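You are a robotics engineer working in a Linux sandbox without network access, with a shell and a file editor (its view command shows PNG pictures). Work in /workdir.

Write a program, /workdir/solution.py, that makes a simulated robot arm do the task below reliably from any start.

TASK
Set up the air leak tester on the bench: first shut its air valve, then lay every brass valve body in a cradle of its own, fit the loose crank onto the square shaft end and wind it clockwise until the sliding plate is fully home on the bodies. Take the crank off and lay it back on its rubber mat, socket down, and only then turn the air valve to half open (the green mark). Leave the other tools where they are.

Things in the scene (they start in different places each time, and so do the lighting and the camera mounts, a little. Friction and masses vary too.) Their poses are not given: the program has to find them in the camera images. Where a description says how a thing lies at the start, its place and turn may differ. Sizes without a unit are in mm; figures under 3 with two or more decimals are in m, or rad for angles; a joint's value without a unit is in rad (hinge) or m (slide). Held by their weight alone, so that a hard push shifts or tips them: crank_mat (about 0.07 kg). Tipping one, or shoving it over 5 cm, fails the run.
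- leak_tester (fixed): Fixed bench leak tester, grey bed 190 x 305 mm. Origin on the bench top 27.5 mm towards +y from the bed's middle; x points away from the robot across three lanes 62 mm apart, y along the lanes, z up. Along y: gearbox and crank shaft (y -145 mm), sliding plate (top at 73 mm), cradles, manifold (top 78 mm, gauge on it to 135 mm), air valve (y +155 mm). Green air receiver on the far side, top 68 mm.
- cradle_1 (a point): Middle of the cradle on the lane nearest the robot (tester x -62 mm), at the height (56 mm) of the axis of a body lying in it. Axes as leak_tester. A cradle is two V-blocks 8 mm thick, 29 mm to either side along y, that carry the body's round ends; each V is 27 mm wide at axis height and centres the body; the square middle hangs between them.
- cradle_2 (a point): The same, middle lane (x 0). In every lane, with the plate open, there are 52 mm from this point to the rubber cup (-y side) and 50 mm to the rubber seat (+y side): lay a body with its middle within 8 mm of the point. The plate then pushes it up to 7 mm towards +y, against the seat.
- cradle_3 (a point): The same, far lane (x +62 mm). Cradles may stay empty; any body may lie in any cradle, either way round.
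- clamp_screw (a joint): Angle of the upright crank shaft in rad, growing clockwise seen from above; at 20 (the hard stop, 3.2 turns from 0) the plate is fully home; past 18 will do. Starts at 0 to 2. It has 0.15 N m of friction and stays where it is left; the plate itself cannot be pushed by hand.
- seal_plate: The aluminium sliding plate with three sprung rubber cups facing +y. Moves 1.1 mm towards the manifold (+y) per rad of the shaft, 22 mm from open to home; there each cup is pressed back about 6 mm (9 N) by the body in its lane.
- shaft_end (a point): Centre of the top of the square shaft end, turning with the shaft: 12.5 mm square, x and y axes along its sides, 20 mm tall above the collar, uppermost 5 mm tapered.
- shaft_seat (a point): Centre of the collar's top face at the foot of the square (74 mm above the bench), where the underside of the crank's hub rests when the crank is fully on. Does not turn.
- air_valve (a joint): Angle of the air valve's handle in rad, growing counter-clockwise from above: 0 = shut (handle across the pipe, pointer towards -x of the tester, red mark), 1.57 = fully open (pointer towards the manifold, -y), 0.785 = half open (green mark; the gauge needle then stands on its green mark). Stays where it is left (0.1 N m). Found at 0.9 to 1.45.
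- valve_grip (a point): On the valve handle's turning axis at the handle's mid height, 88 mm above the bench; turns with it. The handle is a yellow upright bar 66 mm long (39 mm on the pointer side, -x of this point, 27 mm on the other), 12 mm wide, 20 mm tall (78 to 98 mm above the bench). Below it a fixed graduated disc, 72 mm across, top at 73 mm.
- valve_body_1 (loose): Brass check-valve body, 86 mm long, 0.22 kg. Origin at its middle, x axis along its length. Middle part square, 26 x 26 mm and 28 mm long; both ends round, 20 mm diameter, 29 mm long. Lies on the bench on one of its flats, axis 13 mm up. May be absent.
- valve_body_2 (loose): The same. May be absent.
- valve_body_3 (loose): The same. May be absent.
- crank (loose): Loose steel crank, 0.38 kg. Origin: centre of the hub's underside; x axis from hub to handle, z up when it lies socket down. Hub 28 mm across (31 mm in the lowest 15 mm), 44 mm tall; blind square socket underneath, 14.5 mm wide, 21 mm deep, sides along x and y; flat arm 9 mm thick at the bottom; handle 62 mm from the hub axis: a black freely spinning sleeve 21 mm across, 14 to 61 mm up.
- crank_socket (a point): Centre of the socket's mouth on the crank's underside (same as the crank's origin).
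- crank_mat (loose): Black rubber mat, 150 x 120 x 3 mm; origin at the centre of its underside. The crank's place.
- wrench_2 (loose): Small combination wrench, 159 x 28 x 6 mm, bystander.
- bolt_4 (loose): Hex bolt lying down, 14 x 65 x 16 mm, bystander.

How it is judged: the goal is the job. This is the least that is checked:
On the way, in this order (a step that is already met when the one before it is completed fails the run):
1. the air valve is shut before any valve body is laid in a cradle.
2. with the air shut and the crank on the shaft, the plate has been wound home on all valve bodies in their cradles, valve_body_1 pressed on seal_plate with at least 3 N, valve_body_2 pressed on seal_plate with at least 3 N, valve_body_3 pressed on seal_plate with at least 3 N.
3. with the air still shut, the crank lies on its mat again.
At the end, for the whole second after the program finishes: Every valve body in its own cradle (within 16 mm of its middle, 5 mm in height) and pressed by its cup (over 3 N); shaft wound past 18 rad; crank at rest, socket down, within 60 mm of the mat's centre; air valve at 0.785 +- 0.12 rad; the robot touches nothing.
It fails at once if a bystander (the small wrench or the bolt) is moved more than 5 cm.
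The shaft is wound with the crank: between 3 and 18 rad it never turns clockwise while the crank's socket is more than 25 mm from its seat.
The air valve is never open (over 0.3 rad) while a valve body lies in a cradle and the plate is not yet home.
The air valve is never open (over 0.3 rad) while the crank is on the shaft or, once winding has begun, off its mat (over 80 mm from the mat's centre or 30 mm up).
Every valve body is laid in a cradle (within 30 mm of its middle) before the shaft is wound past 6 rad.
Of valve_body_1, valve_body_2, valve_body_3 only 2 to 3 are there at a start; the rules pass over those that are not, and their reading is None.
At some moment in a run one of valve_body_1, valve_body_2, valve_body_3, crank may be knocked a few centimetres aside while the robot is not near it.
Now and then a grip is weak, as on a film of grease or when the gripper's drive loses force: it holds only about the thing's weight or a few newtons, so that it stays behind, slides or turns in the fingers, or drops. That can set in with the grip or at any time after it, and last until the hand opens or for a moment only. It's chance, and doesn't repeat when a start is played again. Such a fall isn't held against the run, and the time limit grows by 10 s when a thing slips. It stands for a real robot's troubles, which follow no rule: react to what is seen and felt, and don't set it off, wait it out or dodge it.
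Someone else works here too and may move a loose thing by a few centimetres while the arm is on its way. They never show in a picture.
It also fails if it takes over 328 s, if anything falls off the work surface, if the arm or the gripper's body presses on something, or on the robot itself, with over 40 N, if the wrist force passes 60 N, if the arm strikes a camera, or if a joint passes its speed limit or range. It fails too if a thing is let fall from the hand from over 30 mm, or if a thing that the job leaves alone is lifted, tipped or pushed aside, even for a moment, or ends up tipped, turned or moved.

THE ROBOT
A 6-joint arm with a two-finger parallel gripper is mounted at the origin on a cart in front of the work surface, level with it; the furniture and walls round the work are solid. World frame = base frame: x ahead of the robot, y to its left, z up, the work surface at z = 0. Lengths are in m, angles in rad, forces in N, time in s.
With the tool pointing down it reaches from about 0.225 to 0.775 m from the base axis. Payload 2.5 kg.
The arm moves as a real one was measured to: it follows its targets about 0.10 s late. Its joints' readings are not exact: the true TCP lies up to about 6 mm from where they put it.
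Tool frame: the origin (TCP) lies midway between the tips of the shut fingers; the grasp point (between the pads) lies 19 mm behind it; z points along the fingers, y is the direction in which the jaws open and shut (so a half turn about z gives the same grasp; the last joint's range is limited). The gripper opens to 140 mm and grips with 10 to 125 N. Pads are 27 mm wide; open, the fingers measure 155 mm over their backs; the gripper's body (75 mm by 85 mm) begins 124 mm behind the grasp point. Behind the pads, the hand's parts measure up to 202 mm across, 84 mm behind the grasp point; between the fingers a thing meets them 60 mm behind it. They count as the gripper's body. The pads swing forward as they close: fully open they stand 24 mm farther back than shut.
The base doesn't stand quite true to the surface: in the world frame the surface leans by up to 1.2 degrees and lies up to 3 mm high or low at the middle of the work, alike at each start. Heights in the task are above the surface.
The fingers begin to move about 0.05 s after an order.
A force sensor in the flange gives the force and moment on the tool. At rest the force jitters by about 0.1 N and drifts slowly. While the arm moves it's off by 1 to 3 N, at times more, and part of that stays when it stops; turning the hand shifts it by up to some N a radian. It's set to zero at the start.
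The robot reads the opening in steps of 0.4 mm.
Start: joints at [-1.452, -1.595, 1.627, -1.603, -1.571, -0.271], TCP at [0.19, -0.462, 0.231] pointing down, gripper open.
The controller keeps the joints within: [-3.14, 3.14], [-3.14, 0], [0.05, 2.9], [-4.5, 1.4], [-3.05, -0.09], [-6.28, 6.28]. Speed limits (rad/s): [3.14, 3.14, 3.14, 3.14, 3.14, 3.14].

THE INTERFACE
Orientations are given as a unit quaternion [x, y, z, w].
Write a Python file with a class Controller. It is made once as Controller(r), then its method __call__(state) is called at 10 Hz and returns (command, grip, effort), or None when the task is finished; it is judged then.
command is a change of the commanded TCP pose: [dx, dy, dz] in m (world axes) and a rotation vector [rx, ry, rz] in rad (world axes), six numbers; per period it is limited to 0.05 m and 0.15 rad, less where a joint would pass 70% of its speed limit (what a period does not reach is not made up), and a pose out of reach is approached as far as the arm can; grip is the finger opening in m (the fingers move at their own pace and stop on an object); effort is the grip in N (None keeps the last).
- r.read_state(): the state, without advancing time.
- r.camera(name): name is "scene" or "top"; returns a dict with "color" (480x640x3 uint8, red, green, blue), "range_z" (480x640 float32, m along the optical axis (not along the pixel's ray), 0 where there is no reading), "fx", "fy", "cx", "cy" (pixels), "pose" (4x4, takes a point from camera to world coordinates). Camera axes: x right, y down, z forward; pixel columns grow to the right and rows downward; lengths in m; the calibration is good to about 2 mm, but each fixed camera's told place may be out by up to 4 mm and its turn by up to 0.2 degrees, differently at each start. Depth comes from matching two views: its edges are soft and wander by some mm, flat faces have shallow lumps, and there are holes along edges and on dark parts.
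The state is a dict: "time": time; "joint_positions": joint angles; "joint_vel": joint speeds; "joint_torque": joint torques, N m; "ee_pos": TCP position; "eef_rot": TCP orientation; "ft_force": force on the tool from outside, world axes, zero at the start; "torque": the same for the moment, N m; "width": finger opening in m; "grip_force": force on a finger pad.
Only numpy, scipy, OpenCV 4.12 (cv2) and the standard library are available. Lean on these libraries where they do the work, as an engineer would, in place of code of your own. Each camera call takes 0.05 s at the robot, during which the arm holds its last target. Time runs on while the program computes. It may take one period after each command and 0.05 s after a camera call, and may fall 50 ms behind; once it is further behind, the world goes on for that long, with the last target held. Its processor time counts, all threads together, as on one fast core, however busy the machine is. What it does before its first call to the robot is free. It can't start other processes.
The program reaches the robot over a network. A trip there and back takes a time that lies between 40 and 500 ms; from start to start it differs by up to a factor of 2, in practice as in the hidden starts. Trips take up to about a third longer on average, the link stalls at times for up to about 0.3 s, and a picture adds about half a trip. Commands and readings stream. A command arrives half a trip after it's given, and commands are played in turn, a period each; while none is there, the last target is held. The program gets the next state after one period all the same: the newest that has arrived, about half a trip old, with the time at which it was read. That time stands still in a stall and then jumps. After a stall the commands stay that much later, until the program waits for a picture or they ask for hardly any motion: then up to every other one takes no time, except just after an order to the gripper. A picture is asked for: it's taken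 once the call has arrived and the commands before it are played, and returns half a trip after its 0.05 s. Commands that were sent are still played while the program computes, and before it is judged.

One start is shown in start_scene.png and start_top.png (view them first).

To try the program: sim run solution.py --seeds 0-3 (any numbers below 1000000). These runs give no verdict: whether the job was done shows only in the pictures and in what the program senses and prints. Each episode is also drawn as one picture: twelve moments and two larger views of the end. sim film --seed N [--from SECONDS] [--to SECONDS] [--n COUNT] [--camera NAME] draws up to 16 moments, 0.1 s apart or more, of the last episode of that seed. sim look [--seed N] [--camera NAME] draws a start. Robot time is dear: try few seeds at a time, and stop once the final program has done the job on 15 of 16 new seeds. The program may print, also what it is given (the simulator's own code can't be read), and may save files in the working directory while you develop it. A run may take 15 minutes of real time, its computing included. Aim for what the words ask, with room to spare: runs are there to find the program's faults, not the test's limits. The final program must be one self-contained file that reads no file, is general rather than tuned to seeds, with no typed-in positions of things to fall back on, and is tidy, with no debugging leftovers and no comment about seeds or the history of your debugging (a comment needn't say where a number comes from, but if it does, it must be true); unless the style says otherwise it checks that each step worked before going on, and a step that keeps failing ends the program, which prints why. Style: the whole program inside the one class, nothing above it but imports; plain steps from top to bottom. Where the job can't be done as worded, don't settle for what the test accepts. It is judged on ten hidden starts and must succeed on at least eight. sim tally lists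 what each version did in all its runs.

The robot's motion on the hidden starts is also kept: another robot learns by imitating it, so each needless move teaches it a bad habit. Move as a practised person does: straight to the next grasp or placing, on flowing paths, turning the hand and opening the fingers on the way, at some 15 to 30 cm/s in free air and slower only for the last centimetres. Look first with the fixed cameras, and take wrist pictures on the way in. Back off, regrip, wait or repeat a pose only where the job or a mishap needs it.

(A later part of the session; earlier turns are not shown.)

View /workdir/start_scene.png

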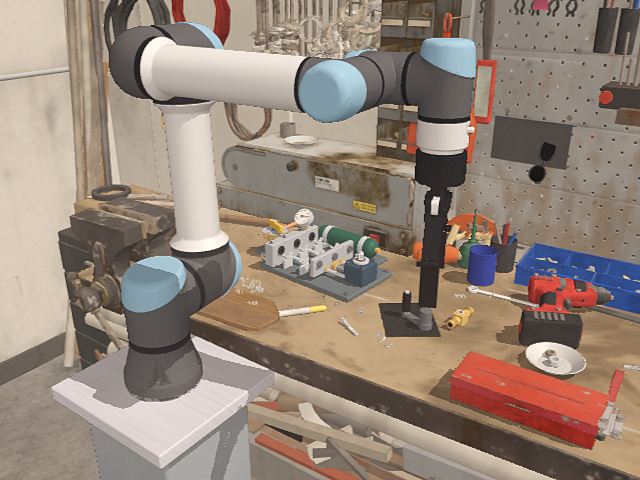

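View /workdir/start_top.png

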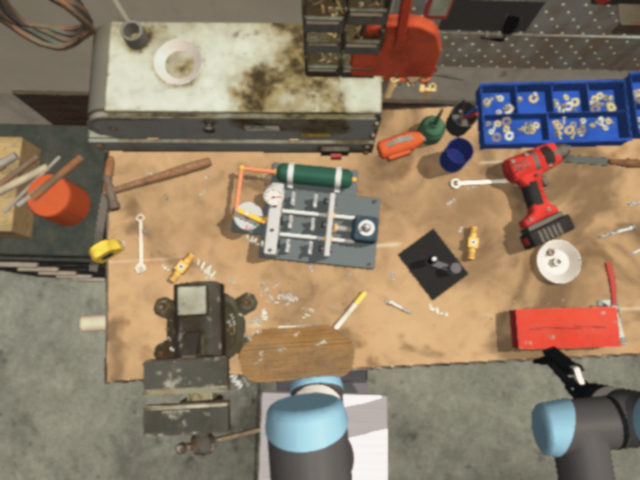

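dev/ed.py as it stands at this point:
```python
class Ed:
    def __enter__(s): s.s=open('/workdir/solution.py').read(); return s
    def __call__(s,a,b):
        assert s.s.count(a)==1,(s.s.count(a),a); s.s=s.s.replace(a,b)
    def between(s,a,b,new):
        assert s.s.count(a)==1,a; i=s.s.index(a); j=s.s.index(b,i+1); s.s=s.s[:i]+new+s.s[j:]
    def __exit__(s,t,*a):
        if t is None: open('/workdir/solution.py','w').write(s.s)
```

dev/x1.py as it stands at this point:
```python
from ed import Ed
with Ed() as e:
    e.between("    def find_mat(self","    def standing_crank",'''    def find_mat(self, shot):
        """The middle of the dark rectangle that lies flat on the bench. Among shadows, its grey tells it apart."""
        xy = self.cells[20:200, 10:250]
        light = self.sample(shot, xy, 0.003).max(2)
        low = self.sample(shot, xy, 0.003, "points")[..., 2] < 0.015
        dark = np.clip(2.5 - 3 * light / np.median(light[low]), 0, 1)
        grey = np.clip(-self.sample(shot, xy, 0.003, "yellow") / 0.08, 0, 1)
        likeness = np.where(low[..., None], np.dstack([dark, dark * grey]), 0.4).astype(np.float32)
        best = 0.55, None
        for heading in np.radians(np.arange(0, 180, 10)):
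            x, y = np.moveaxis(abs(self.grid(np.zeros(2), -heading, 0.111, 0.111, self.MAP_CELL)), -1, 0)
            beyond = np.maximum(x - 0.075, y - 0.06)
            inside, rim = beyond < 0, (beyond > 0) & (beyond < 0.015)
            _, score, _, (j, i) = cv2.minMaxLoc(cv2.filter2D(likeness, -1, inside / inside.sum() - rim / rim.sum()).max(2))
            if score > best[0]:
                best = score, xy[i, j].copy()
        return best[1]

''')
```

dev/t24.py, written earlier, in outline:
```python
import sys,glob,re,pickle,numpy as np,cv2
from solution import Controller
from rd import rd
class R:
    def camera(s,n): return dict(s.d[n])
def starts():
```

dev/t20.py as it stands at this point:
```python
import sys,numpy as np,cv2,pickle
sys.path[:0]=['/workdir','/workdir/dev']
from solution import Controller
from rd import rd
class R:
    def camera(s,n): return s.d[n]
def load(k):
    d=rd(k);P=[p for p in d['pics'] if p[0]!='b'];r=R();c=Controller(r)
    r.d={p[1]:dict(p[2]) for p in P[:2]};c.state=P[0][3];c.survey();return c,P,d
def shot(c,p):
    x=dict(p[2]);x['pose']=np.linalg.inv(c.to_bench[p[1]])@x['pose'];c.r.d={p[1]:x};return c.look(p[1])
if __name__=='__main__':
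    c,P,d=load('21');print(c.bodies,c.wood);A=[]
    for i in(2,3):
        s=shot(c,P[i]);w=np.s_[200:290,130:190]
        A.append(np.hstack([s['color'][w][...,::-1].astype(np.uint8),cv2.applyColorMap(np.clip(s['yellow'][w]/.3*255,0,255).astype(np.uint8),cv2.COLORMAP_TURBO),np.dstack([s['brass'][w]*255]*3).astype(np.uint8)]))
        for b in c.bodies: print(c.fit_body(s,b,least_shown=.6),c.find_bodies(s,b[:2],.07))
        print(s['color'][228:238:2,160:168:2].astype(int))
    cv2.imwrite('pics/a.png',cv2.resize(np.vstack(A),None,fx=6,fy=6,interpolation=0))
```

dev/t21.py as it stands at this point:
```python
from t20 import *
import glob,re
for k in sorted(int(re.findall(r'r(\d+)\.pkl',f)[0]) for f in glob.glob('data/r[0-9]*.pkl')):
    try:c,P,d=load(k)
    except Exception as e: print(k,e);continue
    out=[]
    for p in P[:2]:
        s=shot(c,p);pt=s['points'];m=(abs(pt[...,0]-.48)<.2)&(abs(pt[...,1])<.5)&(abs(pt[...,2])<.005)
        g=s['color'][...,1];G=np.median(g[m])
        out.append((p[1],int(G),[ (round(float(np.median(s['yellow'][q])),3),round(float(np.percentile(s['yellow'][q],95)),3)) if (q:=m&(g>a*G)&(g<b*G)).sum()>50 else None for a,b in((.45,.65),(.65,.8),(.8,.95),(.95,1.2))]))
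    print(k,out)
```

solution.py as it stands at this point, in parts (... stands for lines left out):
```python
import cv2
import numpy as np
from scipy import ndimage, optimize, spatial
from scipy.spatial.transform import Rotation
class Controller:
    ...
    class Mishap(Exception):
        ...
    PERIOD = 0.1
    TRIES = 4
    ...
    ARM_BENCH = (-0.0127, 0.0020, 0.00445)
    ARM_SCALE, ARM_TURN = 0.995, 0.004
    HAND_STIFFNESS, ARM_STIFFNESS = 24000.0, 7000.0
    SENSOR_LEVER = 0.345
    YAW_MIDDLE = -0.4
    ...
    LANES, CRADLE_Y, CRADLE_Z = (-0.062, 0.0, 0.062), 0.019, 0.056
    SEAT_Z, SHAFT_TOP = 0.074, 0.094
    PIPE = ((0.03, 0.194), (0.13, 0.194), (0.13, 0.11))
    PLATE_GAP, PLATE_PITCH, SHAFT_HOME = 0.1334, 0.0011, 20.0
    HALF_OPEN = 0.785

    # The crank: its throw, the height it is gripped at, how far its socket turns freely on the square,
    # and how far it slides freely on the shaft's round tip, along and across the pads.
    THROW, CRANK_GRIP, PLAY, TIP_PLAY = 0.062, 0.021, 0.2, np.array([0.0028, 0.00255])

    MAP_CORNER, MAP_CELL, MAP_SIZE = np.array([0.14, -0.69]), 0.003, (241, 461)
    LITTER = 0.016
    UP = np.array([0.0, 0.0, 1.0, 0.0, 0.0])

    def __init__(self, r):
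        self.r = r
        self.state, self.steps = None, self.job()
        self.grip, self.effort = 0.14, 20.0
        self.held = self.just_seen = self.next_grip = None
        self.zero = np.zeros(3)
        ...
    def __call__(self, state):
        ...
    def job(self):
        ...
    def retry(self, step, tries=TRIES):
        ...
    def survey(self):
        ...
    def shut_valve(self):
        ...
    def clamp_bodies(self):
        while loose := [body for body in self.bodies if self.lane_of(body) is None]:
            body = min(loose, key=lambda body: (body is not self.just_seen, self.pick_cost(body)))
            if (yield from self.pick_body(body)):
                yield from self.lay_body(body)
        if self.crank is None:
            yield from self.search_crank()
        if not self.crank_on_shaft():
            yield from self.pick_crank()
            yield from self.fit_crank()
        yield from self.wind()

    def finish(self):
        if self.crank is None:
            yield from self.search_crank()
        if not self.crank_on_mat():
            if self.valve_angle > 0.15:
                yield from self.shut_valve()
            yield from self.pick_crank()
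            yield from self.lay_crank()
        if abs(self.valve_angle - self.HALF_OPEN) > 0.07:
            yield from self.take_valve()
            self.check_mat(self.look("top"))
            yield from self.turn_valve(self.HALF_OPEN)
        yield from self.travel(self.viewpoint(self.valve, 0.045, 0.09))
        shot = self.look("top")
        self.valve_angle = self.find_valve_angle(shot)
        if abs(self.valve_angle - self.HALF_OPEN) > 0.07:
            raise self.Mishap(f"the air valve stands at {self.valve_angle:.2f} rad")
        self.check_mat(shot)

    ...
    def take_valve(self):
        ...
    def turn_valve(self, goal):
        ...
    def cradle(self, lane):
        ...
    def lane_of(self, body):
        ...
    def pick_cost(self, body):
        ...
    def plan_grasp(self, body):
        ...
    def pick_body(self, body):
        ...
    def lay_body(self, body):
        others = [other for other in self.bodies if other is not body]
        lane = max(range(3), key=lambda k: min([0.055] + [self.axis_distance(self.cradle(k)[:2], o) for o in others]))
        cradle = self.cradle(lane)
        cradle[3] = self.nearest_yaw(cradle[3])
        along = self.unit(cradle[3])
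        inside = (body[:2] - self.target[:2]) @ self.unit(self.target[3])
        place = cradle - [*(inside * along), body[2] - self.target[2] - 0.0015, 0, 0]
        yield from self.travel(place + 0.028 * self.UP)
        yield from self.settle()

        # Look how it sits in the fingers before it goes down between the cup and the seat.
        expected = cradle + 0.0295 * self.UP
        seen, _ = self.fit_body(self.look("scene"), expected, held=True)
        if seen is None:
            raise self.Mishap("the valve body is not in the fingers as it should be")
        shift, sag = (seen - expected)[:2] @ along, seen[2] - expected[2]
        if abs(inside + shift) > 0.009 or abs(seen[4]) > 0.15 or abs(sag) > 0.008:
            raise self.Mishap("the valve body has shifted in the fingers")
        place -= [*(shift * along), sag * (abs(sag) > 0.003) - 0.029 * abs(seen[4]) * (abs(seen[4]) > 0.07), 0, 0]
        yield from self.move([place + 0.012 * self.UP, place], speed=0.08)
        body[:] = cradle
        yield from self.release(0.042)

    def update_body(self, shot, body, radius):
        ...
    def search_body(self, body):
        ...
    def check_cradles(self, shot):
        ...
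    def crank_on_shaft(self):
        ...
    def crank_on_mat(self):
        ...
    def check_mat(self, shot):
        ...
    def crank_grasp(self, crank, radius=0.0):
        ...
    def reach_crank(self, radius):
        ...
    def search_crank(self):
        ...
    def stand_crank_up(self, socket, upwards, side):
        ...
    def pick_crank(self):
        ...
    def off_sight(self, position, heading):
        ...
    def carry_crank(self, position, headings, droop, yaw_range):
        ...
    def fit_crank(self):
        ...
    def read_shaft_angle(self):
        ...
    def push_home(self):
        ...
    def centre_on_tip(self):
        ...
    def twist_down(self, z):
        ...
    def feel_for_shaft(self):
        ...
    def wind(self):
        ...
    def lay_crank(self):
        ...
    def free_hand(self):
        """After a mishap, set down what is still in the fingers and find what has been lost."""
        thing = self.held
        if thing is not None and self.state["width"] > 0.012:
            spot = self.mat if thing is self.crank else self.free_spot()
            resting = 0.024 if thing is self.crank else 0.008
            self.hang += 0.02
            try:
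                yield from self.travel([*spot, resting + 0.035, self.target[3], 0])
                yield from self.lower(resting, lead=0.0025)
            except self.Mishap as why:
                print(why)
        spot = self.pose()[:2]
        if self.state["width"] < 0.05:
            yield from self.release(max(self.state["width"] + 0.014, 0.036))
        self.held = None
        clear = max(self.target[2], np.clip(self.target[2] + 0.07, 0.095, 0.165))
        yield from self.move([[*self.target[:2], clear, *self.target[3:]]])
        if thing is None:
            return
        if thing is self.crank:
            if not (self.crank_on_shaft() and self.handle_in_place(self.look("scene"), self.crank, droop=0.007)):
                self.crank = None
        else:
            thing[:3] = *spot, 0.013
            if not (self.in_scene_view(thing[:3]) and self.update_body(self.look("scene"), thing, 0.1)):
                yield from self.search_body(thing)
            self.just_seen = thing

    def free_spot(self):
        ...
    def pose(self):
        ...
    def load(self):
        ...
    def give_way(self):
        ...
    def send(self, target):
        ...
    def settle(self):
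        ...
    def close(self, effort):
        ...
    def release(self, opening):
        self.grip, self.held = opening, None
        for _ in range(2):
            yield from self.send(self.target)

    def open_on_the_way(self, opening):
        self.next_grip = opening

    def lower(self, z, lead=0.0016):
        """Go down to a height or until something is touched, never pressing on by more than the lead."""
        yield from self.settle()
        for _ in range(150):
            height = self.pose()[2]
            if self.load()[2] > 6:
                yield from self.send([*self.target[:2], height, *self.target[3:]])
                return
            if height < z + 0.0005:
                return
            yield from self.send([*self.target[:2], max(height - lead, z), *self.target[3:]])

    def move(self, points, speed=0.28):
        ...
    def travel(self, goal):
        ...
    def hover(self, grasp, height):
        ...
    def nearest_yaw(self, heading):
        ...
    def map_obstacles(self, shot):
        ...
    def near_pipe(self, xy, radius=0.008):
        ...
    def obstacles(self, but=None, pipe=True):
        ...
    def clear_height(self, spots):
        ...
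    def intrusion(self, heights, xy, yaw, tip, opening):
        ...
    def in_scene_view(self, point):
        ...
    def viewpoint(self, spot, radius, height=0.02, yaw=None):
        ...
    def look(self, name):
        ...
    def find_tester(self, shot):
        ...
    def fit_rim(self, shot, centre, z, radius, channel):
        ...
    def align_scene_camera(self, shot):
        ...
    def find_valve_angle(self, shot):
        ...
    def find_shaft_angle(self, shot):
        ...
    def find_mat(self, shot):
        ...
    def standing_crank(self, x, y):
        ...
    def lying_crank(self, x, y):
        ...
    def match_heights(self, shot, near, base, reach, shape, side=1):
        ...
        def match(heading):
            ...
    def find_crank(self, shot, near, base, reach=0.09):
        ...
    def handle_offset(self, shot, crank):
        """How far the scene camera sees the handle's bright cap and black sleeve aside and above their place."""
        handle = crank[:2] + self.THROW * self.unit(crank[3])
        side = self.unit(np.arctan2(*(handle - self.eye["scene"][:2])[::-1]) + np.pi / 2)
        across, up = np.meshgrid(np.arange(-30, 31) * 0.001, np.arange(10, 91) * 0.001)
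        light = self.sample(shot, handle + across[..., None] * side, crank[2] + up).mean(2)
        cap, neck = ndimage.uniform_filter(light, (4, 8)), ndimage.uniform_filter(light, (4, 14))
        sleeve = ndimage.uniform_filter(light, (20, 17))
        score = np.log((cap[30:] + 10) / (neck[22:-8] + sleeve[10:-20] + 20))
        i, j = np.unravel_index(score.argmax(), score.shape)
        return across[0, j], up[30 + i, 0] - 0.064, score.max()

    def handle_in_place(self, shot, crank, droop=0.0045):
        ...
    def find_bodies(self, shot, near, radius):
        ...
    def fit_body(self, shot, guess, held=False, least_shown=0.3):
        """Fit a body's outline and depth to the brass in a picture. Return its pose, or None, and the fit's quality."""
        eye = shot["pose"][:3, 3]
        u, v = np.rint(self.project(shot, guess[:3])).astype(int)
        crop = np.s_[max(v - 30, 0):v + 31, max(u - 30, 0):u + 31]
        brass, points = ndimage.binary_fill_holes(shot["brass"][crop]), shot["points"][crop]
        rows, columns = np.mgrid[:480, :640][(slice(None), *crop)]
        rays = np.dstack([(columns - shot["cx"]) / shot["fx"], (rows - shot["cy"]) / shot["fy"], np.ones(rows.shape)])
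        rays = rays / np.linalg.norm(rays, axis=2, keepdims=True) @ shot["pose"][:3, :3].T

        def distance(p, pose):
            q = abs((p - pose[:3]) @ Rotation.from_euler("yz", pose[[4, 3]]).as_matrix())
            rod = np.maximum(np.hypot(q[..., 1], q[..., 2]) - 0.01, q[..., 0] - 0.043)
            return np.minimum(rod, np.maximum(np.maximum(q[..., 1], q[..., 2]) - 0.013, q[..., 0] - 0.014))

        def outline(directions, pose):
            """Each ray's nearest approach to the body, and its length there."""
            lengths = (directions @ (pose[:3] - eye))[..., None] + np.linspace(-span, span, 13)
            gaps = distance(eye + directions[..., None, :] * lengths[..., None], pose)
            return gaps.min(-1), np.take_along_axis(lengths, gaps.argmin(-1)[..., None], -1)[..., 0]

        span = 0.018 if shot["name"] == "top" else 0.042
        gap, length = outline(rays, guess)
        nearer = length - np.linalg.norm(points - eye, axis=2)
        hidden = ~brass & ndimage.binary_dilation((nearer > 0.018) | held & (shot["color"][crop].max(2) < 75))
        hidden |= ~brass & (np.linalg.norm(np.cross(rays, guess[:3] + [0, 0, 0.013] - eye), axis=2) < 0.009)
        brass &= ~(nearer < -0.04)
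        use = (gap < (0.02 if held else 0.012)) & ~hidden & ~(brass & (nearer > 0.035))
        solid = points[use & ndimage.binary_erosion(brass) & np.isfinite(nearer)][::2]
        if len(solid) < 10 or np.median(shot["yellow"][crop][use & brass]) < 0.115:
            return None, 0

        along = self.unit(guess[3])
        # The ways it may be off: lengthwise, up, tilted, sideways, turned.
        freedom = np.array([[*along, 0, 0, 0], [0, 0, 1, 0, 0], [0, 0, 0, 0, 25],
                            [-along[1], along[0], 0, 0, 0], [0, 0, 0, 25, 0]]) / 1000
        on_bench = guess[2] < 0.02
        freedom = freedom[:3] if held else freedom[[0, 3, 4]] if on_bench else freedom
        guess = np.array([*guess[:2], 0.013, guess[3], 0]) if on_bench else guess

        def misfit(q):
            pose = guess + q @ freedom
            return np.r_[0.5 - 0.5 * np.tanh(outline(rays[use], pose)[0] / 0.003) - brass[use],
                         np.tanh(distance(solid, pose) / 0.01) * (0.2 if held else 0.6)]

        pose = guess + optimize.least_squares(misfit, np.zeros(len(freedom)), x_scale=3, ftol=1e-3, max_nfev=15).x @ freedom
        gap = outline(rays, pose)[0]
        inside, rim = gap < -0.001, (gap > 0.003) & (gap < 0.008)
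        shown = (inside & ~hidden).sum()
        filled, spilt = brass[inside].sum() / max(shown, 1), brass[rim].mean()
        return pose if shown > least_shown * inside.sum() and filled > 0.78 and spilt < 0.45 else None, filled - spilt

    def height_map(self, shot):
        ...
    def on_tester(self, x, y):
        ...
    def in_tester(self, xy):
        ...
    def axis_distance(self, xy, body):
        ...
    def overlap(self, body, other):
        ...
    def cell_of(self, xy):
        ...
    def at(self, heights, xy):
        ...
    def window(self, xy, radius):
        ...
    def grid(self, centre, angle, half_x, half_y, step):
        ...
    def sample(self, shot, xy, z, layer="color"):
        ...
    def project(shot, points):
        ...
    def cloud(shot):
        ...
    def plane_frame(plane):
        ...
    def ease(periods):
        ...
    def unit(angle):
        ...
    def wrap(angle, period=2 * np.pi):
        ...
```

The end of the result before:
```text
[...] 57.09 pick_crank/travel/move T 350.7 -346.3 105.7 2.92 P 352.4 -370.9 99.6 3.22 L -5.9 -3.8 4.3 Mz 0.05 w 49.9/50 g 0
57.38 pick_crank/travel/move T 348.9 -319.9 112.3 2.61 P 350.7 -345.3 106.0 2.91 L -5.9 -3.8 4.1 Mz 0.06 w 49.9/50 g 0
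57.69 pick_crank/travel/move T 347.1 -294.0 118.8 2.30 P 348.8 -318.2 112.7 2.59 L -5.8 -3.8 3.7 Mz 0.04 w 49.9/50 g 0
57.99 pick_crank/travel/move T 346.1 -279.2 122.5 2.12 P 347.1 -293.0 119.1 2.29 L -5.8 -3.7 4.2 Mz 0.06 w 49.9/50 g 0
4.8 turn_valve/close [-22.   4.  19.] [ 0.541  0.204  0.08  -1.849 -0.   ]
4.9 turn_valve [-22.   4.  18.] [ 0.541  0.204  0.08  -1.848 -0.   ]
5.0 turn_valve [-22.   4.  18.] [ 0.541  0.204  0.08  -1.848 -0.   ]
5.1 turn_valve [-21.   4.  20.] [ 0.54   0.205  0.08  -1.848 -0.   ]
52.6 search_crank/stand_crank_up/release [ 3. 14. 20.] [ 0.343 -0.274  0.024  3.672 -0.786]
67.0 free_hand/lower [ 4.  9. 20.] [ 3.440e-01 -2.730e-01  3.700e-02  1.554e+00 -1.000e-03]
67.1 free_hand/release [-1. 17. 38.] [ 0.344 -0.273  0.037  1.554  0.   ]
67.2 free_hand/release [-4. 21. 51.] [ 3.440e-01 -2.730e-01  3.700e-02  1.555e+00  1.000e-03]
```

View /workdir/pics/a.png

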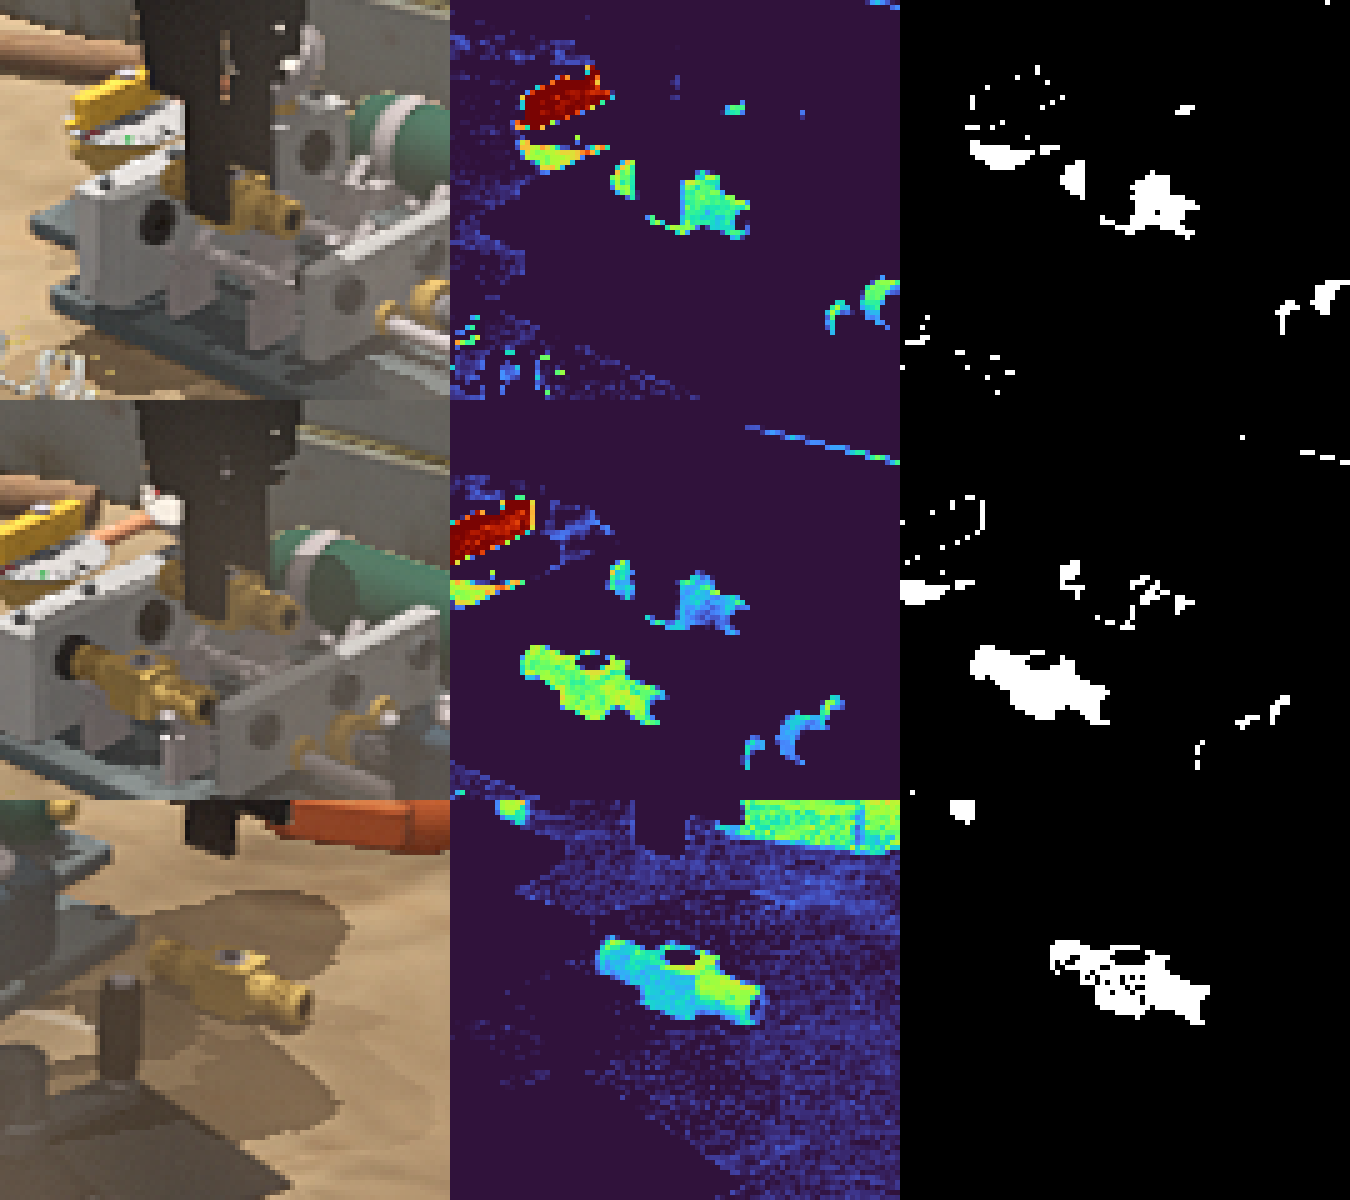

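```bash
cd /workdir; cp solution.py dev/old_sol.py; cd dev; cat > x1.py <<'EOF'
from ed import Ed
with Ed() as e:
    e('''        shot["brass"] = (shot["yellow"] > 0.085) & (shot["yellow"] < 0.27) & (redder < 0.11)
''','''        shot["brass"] = np.where((shot["yellow"] < 0.27) & (redder < 0.11), shot["yellow"], 0)
''')
    e('''shot["points"][shot["brass"]]''','''shot["points"][shot["brass"] > 0.06]''')
    e('''        brass, points = ndimage.binary_fill_holes(shot["brass"][crop]), shot["points"][crop]
''','''        tint, points = shot["brass"][crop], shot["points"][crop]
''')
    e('''        nearer = length -''','''        # Glare and shade pale the brass, so its edge is taken at half of the tint that this body shows.
        depth_of_tint = np.percentile(tint[gap < 0], 75)
        brass = ndimage.binary_fill_holes(tint > np.clip(0.45 * depth_of_tint, 0.035, 0.085))
        nearer = length -''')
    e('''        if len(solid) < 10 or np.median(shot["yellow"][crop][use & brass]) < 0.115:''','''        self.lv=depth_of_tint
        if len(solid) < 10:''')
EOF
python3 x1.py; cd ..; cat > dev/t27.py <<'EOF'
from t24 import *
import old_sol
class C(Controller):
    def fit_body(s,sh,g,held=False,**k):
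        r,q=super().fit_body(sh,g,held,**k); s.log.append((round(float(s.lv),3),round(float(q),2),r is not None,g[:3].round(2))); return r,q
for k,d,st in starts():
    r=R();r.d=d;o=old_sol.Controller(r);o.state=st;o.survey()
    c=C(r);c.log=[];c.state=st
    try:c.survey()
    except c.Mishap as e: print(e)
    t=[x for x in c.log if min(np.linalg.norm(x[3][:2]-b[:2]) for b in o.bodies)<.02]
    print(k,len(o.bodies),len(c.bodies),'%.4f'%max(min(np.linalg.norm((x-y)[:2]) for y in c.bodies) for x in o.bodies),[x[:2] for x in t],'|',[x for x in c.log if not any(x is y for y in t) and x[1]>.45])
EOF
python3 dev/t27.py
```

```text
0 2 2 0.0003 [(0.173, 1.0), (0.172, 1.0)] | []
1 3 3 0.0007 [(0.15, 1.0), (0.152, 1.0), (0.151, 0.96)] | [(0.142, 0.98, True, array([ 0.61, -0.18,  0.01]))]
2 3 3 0.0003 [(0.169, 1.0), (0.17, 1.0), (0.173, 1.0)] | []
3 2 2 0.0008 [(0.174, 1.0), (0.176, 1.0)] | []
4 2 2 0.0001 [(0.183, 0.94), (0.189, 1.0)] | [(0.061, 0.49, False, array([0.71, 0.59, 0.01]))]
5 2 2 0.0004 [(0.184, 1.0), (0.18, 1.0)] | []
6 3 3 0.0006 [(0.169, 1.0), (0.179, 1.0), (0.17, 1.0)] | [(0.063, 0.55, False, array([0.71, 0.59, 0.01]))]
7 3 3 0.0002 [(0.187, 1.0), (0.187, 0.94), (0.187, 0.95)] | [(0.063, 0.5, False, array([0.71, 0.59, 0.01]))]
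8 2 2 0.0001 [(0.172, 0.95), (0.172, 1.0)] | [(0.063, 0.46, False, array([0.29, 0.04, 0.03]))]
9 2 2 0.0002 [(0.179, 1.0), (0.18, 1.0)] | []
10 2 2 0.0004 [(0.171, 1.0), (0.172, 1.0)] | [(0.155, 0.98, True, array([0.57, 0.32, 0.01]))]
11 3 3 0.0002 [(0.183, 1.0), (0.184, 1.0), (0.184, 1.0)] | []
12 3 3 0.0004 [(0.17, 1.0), (0.169, 0.96), (0.171, 1.0)] | []
13 2 2 0.0004 [(0.167, 1.0), (0.171, 1.0)] | [(0.146, 0.72, True, array([0.7 , 0.25, 0.01]))]
14 3 3 0.0003 [(0.179, 1.0), (0.181, 1.0), (0.179, 1.0)] | []
15 2 2 0.0006 [(0.174, 1.0), (0.169, 1.0)] | []
16 2 2 0.0002 [(0.186, 1.0), (0.184, 1.0)] | [(0.082, 0.48, False, array([ 0.29, -0.03,  0.03])), (0.158, 0.67, True, array([0.68, 0.18, 0.01]))]
17 3 3 0.0010 [(0.156, 1.0), (0.154, 0.99), (0.155, 0.99)] | [(0.257, 0.62, True, array([0.52, 0.57, 0.03]))]
18 2 2 0.0001 [(0.175, 1.0), (0.178, 1.0)] | []
19 2 2 0.0001 [(0.166, 1.0), (0.183, 1.0)] | []
300 2 2 0.0007 [(0.145, 1.0), (0.163, 1.0)] | [(0.062, 0.53, False, array([0.71, 0.59, 0.01]))]
301 2 2 0.0003 [(0.166, 1.0), (0.166, 1.0)] | []
302 2 2 0.0002 [(0.165, 0.97), (0.166, 1.0)] | []
303 3 3 0.0002 [(0.184, 1.0), (0.185, 1.0), (0.185, 1.0)] | []
304 2 2 0.0003 [(0.164, 1.0), (0.163, 1.0)] | []
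305 3 3 0.0001 [(0.194, 1.0), (0.192, 0.94), (0.192, 0.98)] | [(0.066, 0.52, False, array([0.71, 0.59, 0.01])), (0.192, 0.53, True, array([0.51, 0.37, 0.01]))]
306 2 2 0.0003 [(0.16, 1.0), (0.158, 1.0)] | []
307 3 3 0.0005 [(0.17, 1.0), (0.156, 1.0), (0.17, 1.0)] | []
308 3 3 0.0008 [(0.172, 1.0), (0.173, 1.0), (0.175, 1.0)] | []
309 3 3 0.0003 [(0.172, 1.0), (0.172, 1.0), (0.173, 0.94)] | []
310 3 3 0.0005 [(0.182, 1.0), (0.181, 0.98), (0.18, 0.97)] | [(0.18, 0.48, True, array([0.57, 0.35, 0.01])), (0.061, 0.54, False, array([0.71, 0.59, 0.01]))]
311 3 3 0.0003 [(0.181, 1.0), (0.183, 1.0), (0.182, 1.0)] | []
312 3 3 0.0006 [(0.182, 1.0), (0.179, 0.97), (0.178, 0.95)] | []
313 3 3 0.0004 [(0.171, 0.98), (0.175, 1.0), (0.174, 0.98)] | []
314 3 3 0.0002 [(0.169, 1.0), (0.167, 1.0), (0.174, 1.0)] | []
315 2 2 0.0002 [(0.157, 1.0), (0.152, 0.96)] | []
316 2 2 0.0002 [(0.175, 1.0), (0.177, 1.0)] | []
317 2 2 0.0009 [(0.147, 1.0), (0.155, 1.0)] | []
318 2 2 0.0002 [(0.186, 0.99), (0.174, 0.99)] | [(0.068, 0.58, False, array([0.71, 0.59, 0.01]))]
319 3 3 0.0001 [(0.182, 1.0), (0.181, 0.99), (0.186, 1.0)] | []
320 3 3 0.0003 [(0.163, 1.0), (0.162, 0.92), (0.163, 0.91)] | [(0.064, 0.58, True, array([0.29, 0.13, 0.03]))]
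321 2 2 0.0004 [(0.167, 1.0), (0.168, 0.94)] | []
322 3 3 0.0005 [(0.165, 1.0), (0.147, 1.0), (0.15, 0.98)] | [(0.146, 0.52, True, array([0.48, 0.29, 0.01])), (0.254, 0.51, False, array([0.49, 0.57, 0.03])), (0.06, 0.59, True, array([0.3 , 0.12, 0.03])), (0.259, 0.58, True, array([0.52, 0.57, 0.03]))]
323 2 2 0.0002 [(0.172, 1.0), (0.175, 1.0)] | []
20 2 2 0.0007 [(0.172, 1.0), (0.151, 1.0)] | []
21 2 2 0.0001 [(0.173, 1.0), (0.173, 0.99)] | [(0.152, 0.76, True, array([0.41, 0.39, 0.02]))]
22 2 2 0.0003 [(0.184, 1.0), (0.182, 1.0)] | [(0.07, 0.57, True, array([0.29, 0.14, 0.03]))]
23 3 3 0.0005 [(0.166, 0.97), (0.169, 0.99), (0.166, 1.0)] | [(0.16, 0.51, True, array([0.48, 0.47, 0.01]))]
100 3 3 0.0004 [(0.165, 1.0), (0.167, 1.0), (0.159, 1.0)] | [(0.086, 0.47, False, array([ 0.29, -0.03,  0.03])), (0.129, 0.95, True, array([0.63, 0.22, 0.01]))]
101 3 3 0.0009 [(0.183, 1.0), (0.182, 1.0), (0.183, 1.0)] | [(0.064, 0.6, False, array([0.71, 0.59, 0.01]))]
102 3 3 0.0007 [(0.171, 1.0), (0.167, 1.0), (0.173, 0.99)] | [(0.14, 0.96, True, array([ 0.55, -0.46,  0.01]))]
103 3 3 0.0004 [(0.181, 1.0), (0.183, 1.0), (0.187, 1.0)] | []
203 2 2 0.0007 [(0.161, 1.0), (0.16, 1.0)] | [(0.145, 0.47, False, array([ 0.39, -0.08,  0.01]))]
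```

```bash
cd /workdir/dev; cat > x1.py <<'EOF'
from ed import Ed
with Ed() as e:
    e('''shot["points"][shot["brass"] > 0.06]''','''shot["points"][shot["brass"] > 0.8 * self.PALEST_BRASS[shot["name"]]]''')
    e('''    LITTER = 0.016
''','''    LITTER = 0.016
    PALEST_BRASS = {"top": 0.11, "scene": 0.06}
''')
    e('''        # Glare and shade pale the brass, so its edge is taken at half of the tint that this body shows.
        depth_of_tint = np.percentile(tint[gap < 0], 75)
        brass = ndimage.binary_fill_holes(tint > np.clip(0.45 * depth_of_tint, 0.035, 0.085))
''','''        # Glare and shade pale the brass, so its edge is taken at half of the tint that this body shows.
        full_tint = np.percentile(tint[gap < 0], 75)
        brass = ndimage.binary_fill_holes(tint > min(full_tint / 2, 0.085))
        light = shot["color"][crop].max(2)
        fingers = held & (light < max(75, np.percentile(light, 5) + 25))
''')
    e('''(nearer > 0.018) | held & (shot["color"][crop].max(2) < 75))''','''(nearer > 0.018) | fingers)''')
    e('''        self.lv=depth_of_tint
        if len(solid) < 10:''','''        if len(solid) < 10 or full_tint < self.PALEST_BRASS[shot["name"]]:''')
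    e('''crank[2] + up).mean(2)
''','''crank[2] + up).mean(2)
        light = np.maximum(light - np.percentile(light, 3), 0) + 15
''')
    e("def lower(self, z, lead=0.0016):","def lower(self, z):")
    e("never pressing on by more than the lead.","never leading the arm by much.")
    e("max(height - lead, z)","max(height - 0.0016, z)")
    e('''resting + 0.035, self.target[3], 0])
                yield from self.lower(resting, lead=0.0025)''','''resting + 0.03, self.target[3], 0])
                yield from self.lower(resting)''')
    e.between("        # Look how it sits","        body[:] = cradle",'''        # Look how it sits in the fingers before it goes down between the cup and the seat; in doubt, go by feel.
        expected = cradle + 0.0295 * self.UP
        seen, _ = self.fit_body(self.look("scene"), expected, held=True)
        if seen is None:
            yield from self.lower(place[2])
            if self.target[2] > place[2] + 0.003:
                raise self.Mishap("the valve body does not go down into its cradle")
        else:
            shift, sag = (seen - expected)[:2] @ along, seen[2] - expected[2]
            if abs(inside + shift) > 0.009 or abs(seen[4]) > 0.15 or abs(sag) > 0.008:
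                raise self.Mishap("the valve body has shifted in the fingers")
            place -= [*(shift * along), sag * (abs(sag) > 0.003) - 0.029 * abs(seen[4]) * (abs(seen[4]) > 0.07), 0, 0]
            yield from self.move([place + 0.012 * self.UP, place], speed=0.08)
''')
EOF
cp old_sol.py /tmp/o.py; python3 x1.py; cd ..; cat > dev/t28.py <<'EOF'
import t20,glob,re,numpy as np,old_sol,solution
np.set_printoptions(precision=3,suppress=True,linewidth=200)
def run(C,k):
    t20.Controller=C
    c,P,d=t20.load(k);out=[]
    for p in P[2:]:
        if p[1]!='scene':continue
        s=t20.shot(c,p);t=p[4]
        if 'lay_body' in p[0]:
            g=np.r_[t[:2],.0855,t[3],0];r,q=c.fit_body(s,g,held=True)
            out.append(('held',None if r is None else [int(round(x)) for x in((r-g)[:2]@c.unit(t[3])*1e3,(r-g)[2]*1e3,r[4]*1e3,q*100)]))
        elif 'carry' in p[0] or 'push_home' in p[0]:
            z=t[2]-.021-.002*('push' in p[0])
            o=sorted([c.handle_offset(s,np.r_[t[:2],z,t[3]+a]) for a in(0,np.pi)],key=lambda x:-x[2])
            out.append(('h',[int(round(x*1000)) for x in o[0]],int(o[1][2]*1000)))
        elif 'pick_body' in p[0] or 'free' in p[0]:
            f=c.find_bodies(s,t[:2],.07);out.append(('b',[(x[:2]*1000).round().astype(int).tolist() for x in f]))
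        elif 'pick_crank' in p[0]:
            o=[]
            for l in range(3):
                r,q=c.fit_body(s,c.cradle(l));o.append(None if r is None else c.lane_of(r) if c.lane_of(r) is not None else 'x')
            out.append(('c',o))
    return out
for k in sorted(int(re.findall(r'r(\d+)\.pkl',f)[0]) for f in glob.glob('data/r[0-9]*.pkl')):
    if k in(13,203):continue
    a,b=run(old_sol.Controller,k),run(solution.Controller,k)
    print(k,'o',*[x[1:] for x in a[:10]]);print(k,'n',*[x[1:] for x in b[:10]])
EOF
python3 dev/t28.py | tr -d ',()' 
```

```text
0 o [None None None] [-1 -2 593] -553 [-1 1 613] -211
0 n [None None None] [-1 -2 1223] -431 [-1 1 1231] -11
1 o [[617 -225]] [0 0 -8 98] [0 1 7 99] [-4 0 -11 100] [0 1 2] [0 -2 998] 175 [0 1 945] 166 [1 -4 952] 178
1 n [[617 -225]] [0 0 -8 98] [0 1 7 99] [-4 0 -11 100] [0 1 2] [0 -2 1009] 367 [0 1 1006] 347 [1 -4 1017] 281
2 o [None None None] [0 -1 996] 260 [1 1 962] 159
2 n [None None None] [0 -1 1234] 366 [1 1 1210] 265
3 o [[594 398]] [-1 0 -6 99] [[570 -352]] [[572 -350]] [[572 -351]] [3 -1 3 99] [0 1 None] [2 -1 940] 192 [2 1 966] 280 [-2 -3 936] 665
3 n [[594 398]] [-1 0 -6 99] [[569 -352]] [[573 -350]] [[572 -351]] [3 -1 3 99] [0 1 None] [2 -1 1022] 302 [2 1 1087] 429 [-2 -3 987] 781
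4 o [1 0 1 96] [[568 -431]] [0 -1 18 99] [0 1 None] [1 -2 665] -124 [1 0 618] 25 [0 -4 613] -567
4 n [1 0 6 97] [[568 -431]] [0 -1 22 99] [0 1 None] [1 -2 1039] 175 [1 0 1046] 217 [0 -4 1123] -521
5 o [None None None] [1 -2 1156] -268 [1 0 1179] -428
5 n [None None None] [1 -2 1090] -290 [1 0 1075] -446
6 o [None None None] [0 -2 449] 46 [1 0 497] 44
6 n [None None None] [0 -2 965] 420 [0 0 926] 401
7 o [[579 271]] [3 -2 3 97] [[537 -315]] [2 0 19 98] [[668 262]] [[667 261]] [[669 262]] [3 -2 17 100] [0 1 2] [2 -1 762] 6
7 n [] [3 -2 3 97] [[537 -315]] [2 0 19 98] [[669 263]] [[667 260]] [[669 262]] [3 -2 17 100] [0 1 2] [2 -1 1111] 254
8 o [None None None] [2 -1 795] -506 [1 1 783] -39
8 n [None None None] [2 -1 1159] -464 [1 1 1193] 84
9 o [None None None] [0 0 1061] -151 [-1 2 1085] -36
9 n [None None None] [0 0 1197] -17 [-1 2 1257] 98
10 o [None None None] [3 0 346] -451 [3 1 192] -258
10 n [None None None] [3 -1 901] -234 [3 1 739] 25
20 o [1 1 0 98] [[591 -403]] [3 1 -8 98] [0 1 None] [3 -5 935] -423 [0 1 None] [2 -1 897] -426 [1 2 894] 311 [] [5 -2 872] 291
20 n [1 1 0 98] [[591 -403]] [3 1 -8 98] [0 1 None] [3 -5 1093] -400 [0 1 None] [2 -1 1052] -400 [1 2 1096] 384 [] [5 -2 1071] 327
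21 o [] [1 0 2 98] [] [2 0 9 98] [0 1 None] [1 -2 1074] 455 [1 0 1090] 282 [1 -4 1035] -495
21 n [] [1 0 2 98] [] [2 0 9 98] [0 1 None] [1 -2 1184] 633 [1 0 1179] 326 [1 -4 1170] -364
22 o [0 1 5 99] [[639 -217]] [0 1 24 99] [0 1 None] [-1 -2 393] -380 [-1 0 384] 11 [-2 -2 468] -561
22 n [0 1 5 99] [[639 -217]] [0 1 31 99] [0 1 None] [-1 -2 858] 64 [-1 0 890] 383 [-1 -3 917] -415
23 o [2 1 13 99] [-1 0 11 96] [[510 -407]] [0 -1 25 100] [0 1 2] [1 -4 599] -389 [1 -2 562] 160 [1 -3 618] -425
23 n [2 1 12 99] [-1 0 8 96] [[510 -407]] [0 -1 24 100] [0 1 2] [1 -4 960] -236 [1 -2 988] 408 [1 -3 1172] -302
100 o [[585 235]] [3 0 13 98] [[510 -336]] [[509 -333]] [2 0 13 97] [2 0 17 99] [0 1 2] [1 -2 1063] 65 [1 0 1028] 132 [-1 -5 1125] -522
100 n [[585 235]] [3 0 13 98] [[510 -336]] [[510 -333]] [2 0 13 97] [2 0 17 99] [0 1 2] [1 -2 1201] 173 [1 0 1162] 388 [0 -5 1106] -472
101 o [1 -1 -26 98] [[509 -332]] [[522 -284]] [0 -1 -23 99] [0 -1 -2 99] [0 1 2] [1 -1 1204] 11 [0 1 1108] 96 [0 -5 1085] 920
101 n [1 -1 -26 98] [[510 -332]] [[522 -284]] [0 -1 -23 99] [0 -1 -2 99] [0 1 2] [1 -1 1311] 23 [0 1 1122] 65 [0 -5 1076] 651
102 o [3 0 12 99] [3 0 -13 98] [[505 -409]] [2 -1 17 99] [0 1 2] [1 -1 913] -396 [0 2 973] 24 [0 -3 1048] -428
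102 n [3 0 12 99] [3 0 -13 98] [[505 -409]] [2 -1 17 99] [0 1 2] [1 -1 1175] -103 [0 2 1303] 350 [0 -3 1282] -206
103 o [[554 293]] [0 0 6 99] [[607 -395]] [1 0 -7 98] [0 -2 15 99] [0 1 2] [2 -3 789] -361 [2 1 837] 129 [-30 16 862] 847
103 n [[554 293]] [0 0 6 99] [[607 -395]] [1 0 -7 98] [0 -2 15 99] [0 1 2] [2 -3 697] -368 [2 1 811] 70 [1 -4 811] 688
307 o [0 -1 -6 96] [[561 -283]] [-2 -2 7 90] [1 -2 -1 99] [0 1 2] [3 -3 685] -463 [2 0 753] -202 [2 -7 677] -589
307 n [0 -1 -6 96] [[561 -283]] [-2 -2 7 90] [1 -2 -1 99] [0 1 2] [3 -3 967] -433 [2 0 1130] -91 [1 -7 1171] -297
309 o [-1 -1 -17 99] [[568 -307]] [2 0 1 100] [1 0 3 100] [0 1 2] [0 1 2] [2 -16 885] -417 [0 1 2] [2 -1 848] -372 [1 1 903] -341
309 n [-1 -1 -17 99] [[567 -307]] [2 0 1 100] [1 0 3 100] [0 1 2] [0 1 2] [2 -16 1194] -399 [0 1 2] [2 -1 1089] -374 [1 1 1029] -326
316 o [[553 -396]] [-1 0 18 98] [-2 0 -13 97] [0 1 None] [2 -2 820] -89 [2 -1 852] 47 [0 -5 828] -206
316 n [[553 -396]] [-1 0 18 98] [-2 0 -13 97] [0 1 None] [2 -2 861] -124 [2 -1 933] 31 [0 -5 960] -69
319 o [3 0 32 99] None [] None [] None [] None [] None
319 n [3 0 11 100] [2 0 -4 96] [[595 -207]] [1 1 -45 93] [[595 -205]] [0 0 -8 94] [[594 -205]] [1 0 8 94] [[594 -205]] [0 1 -41 96]
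```

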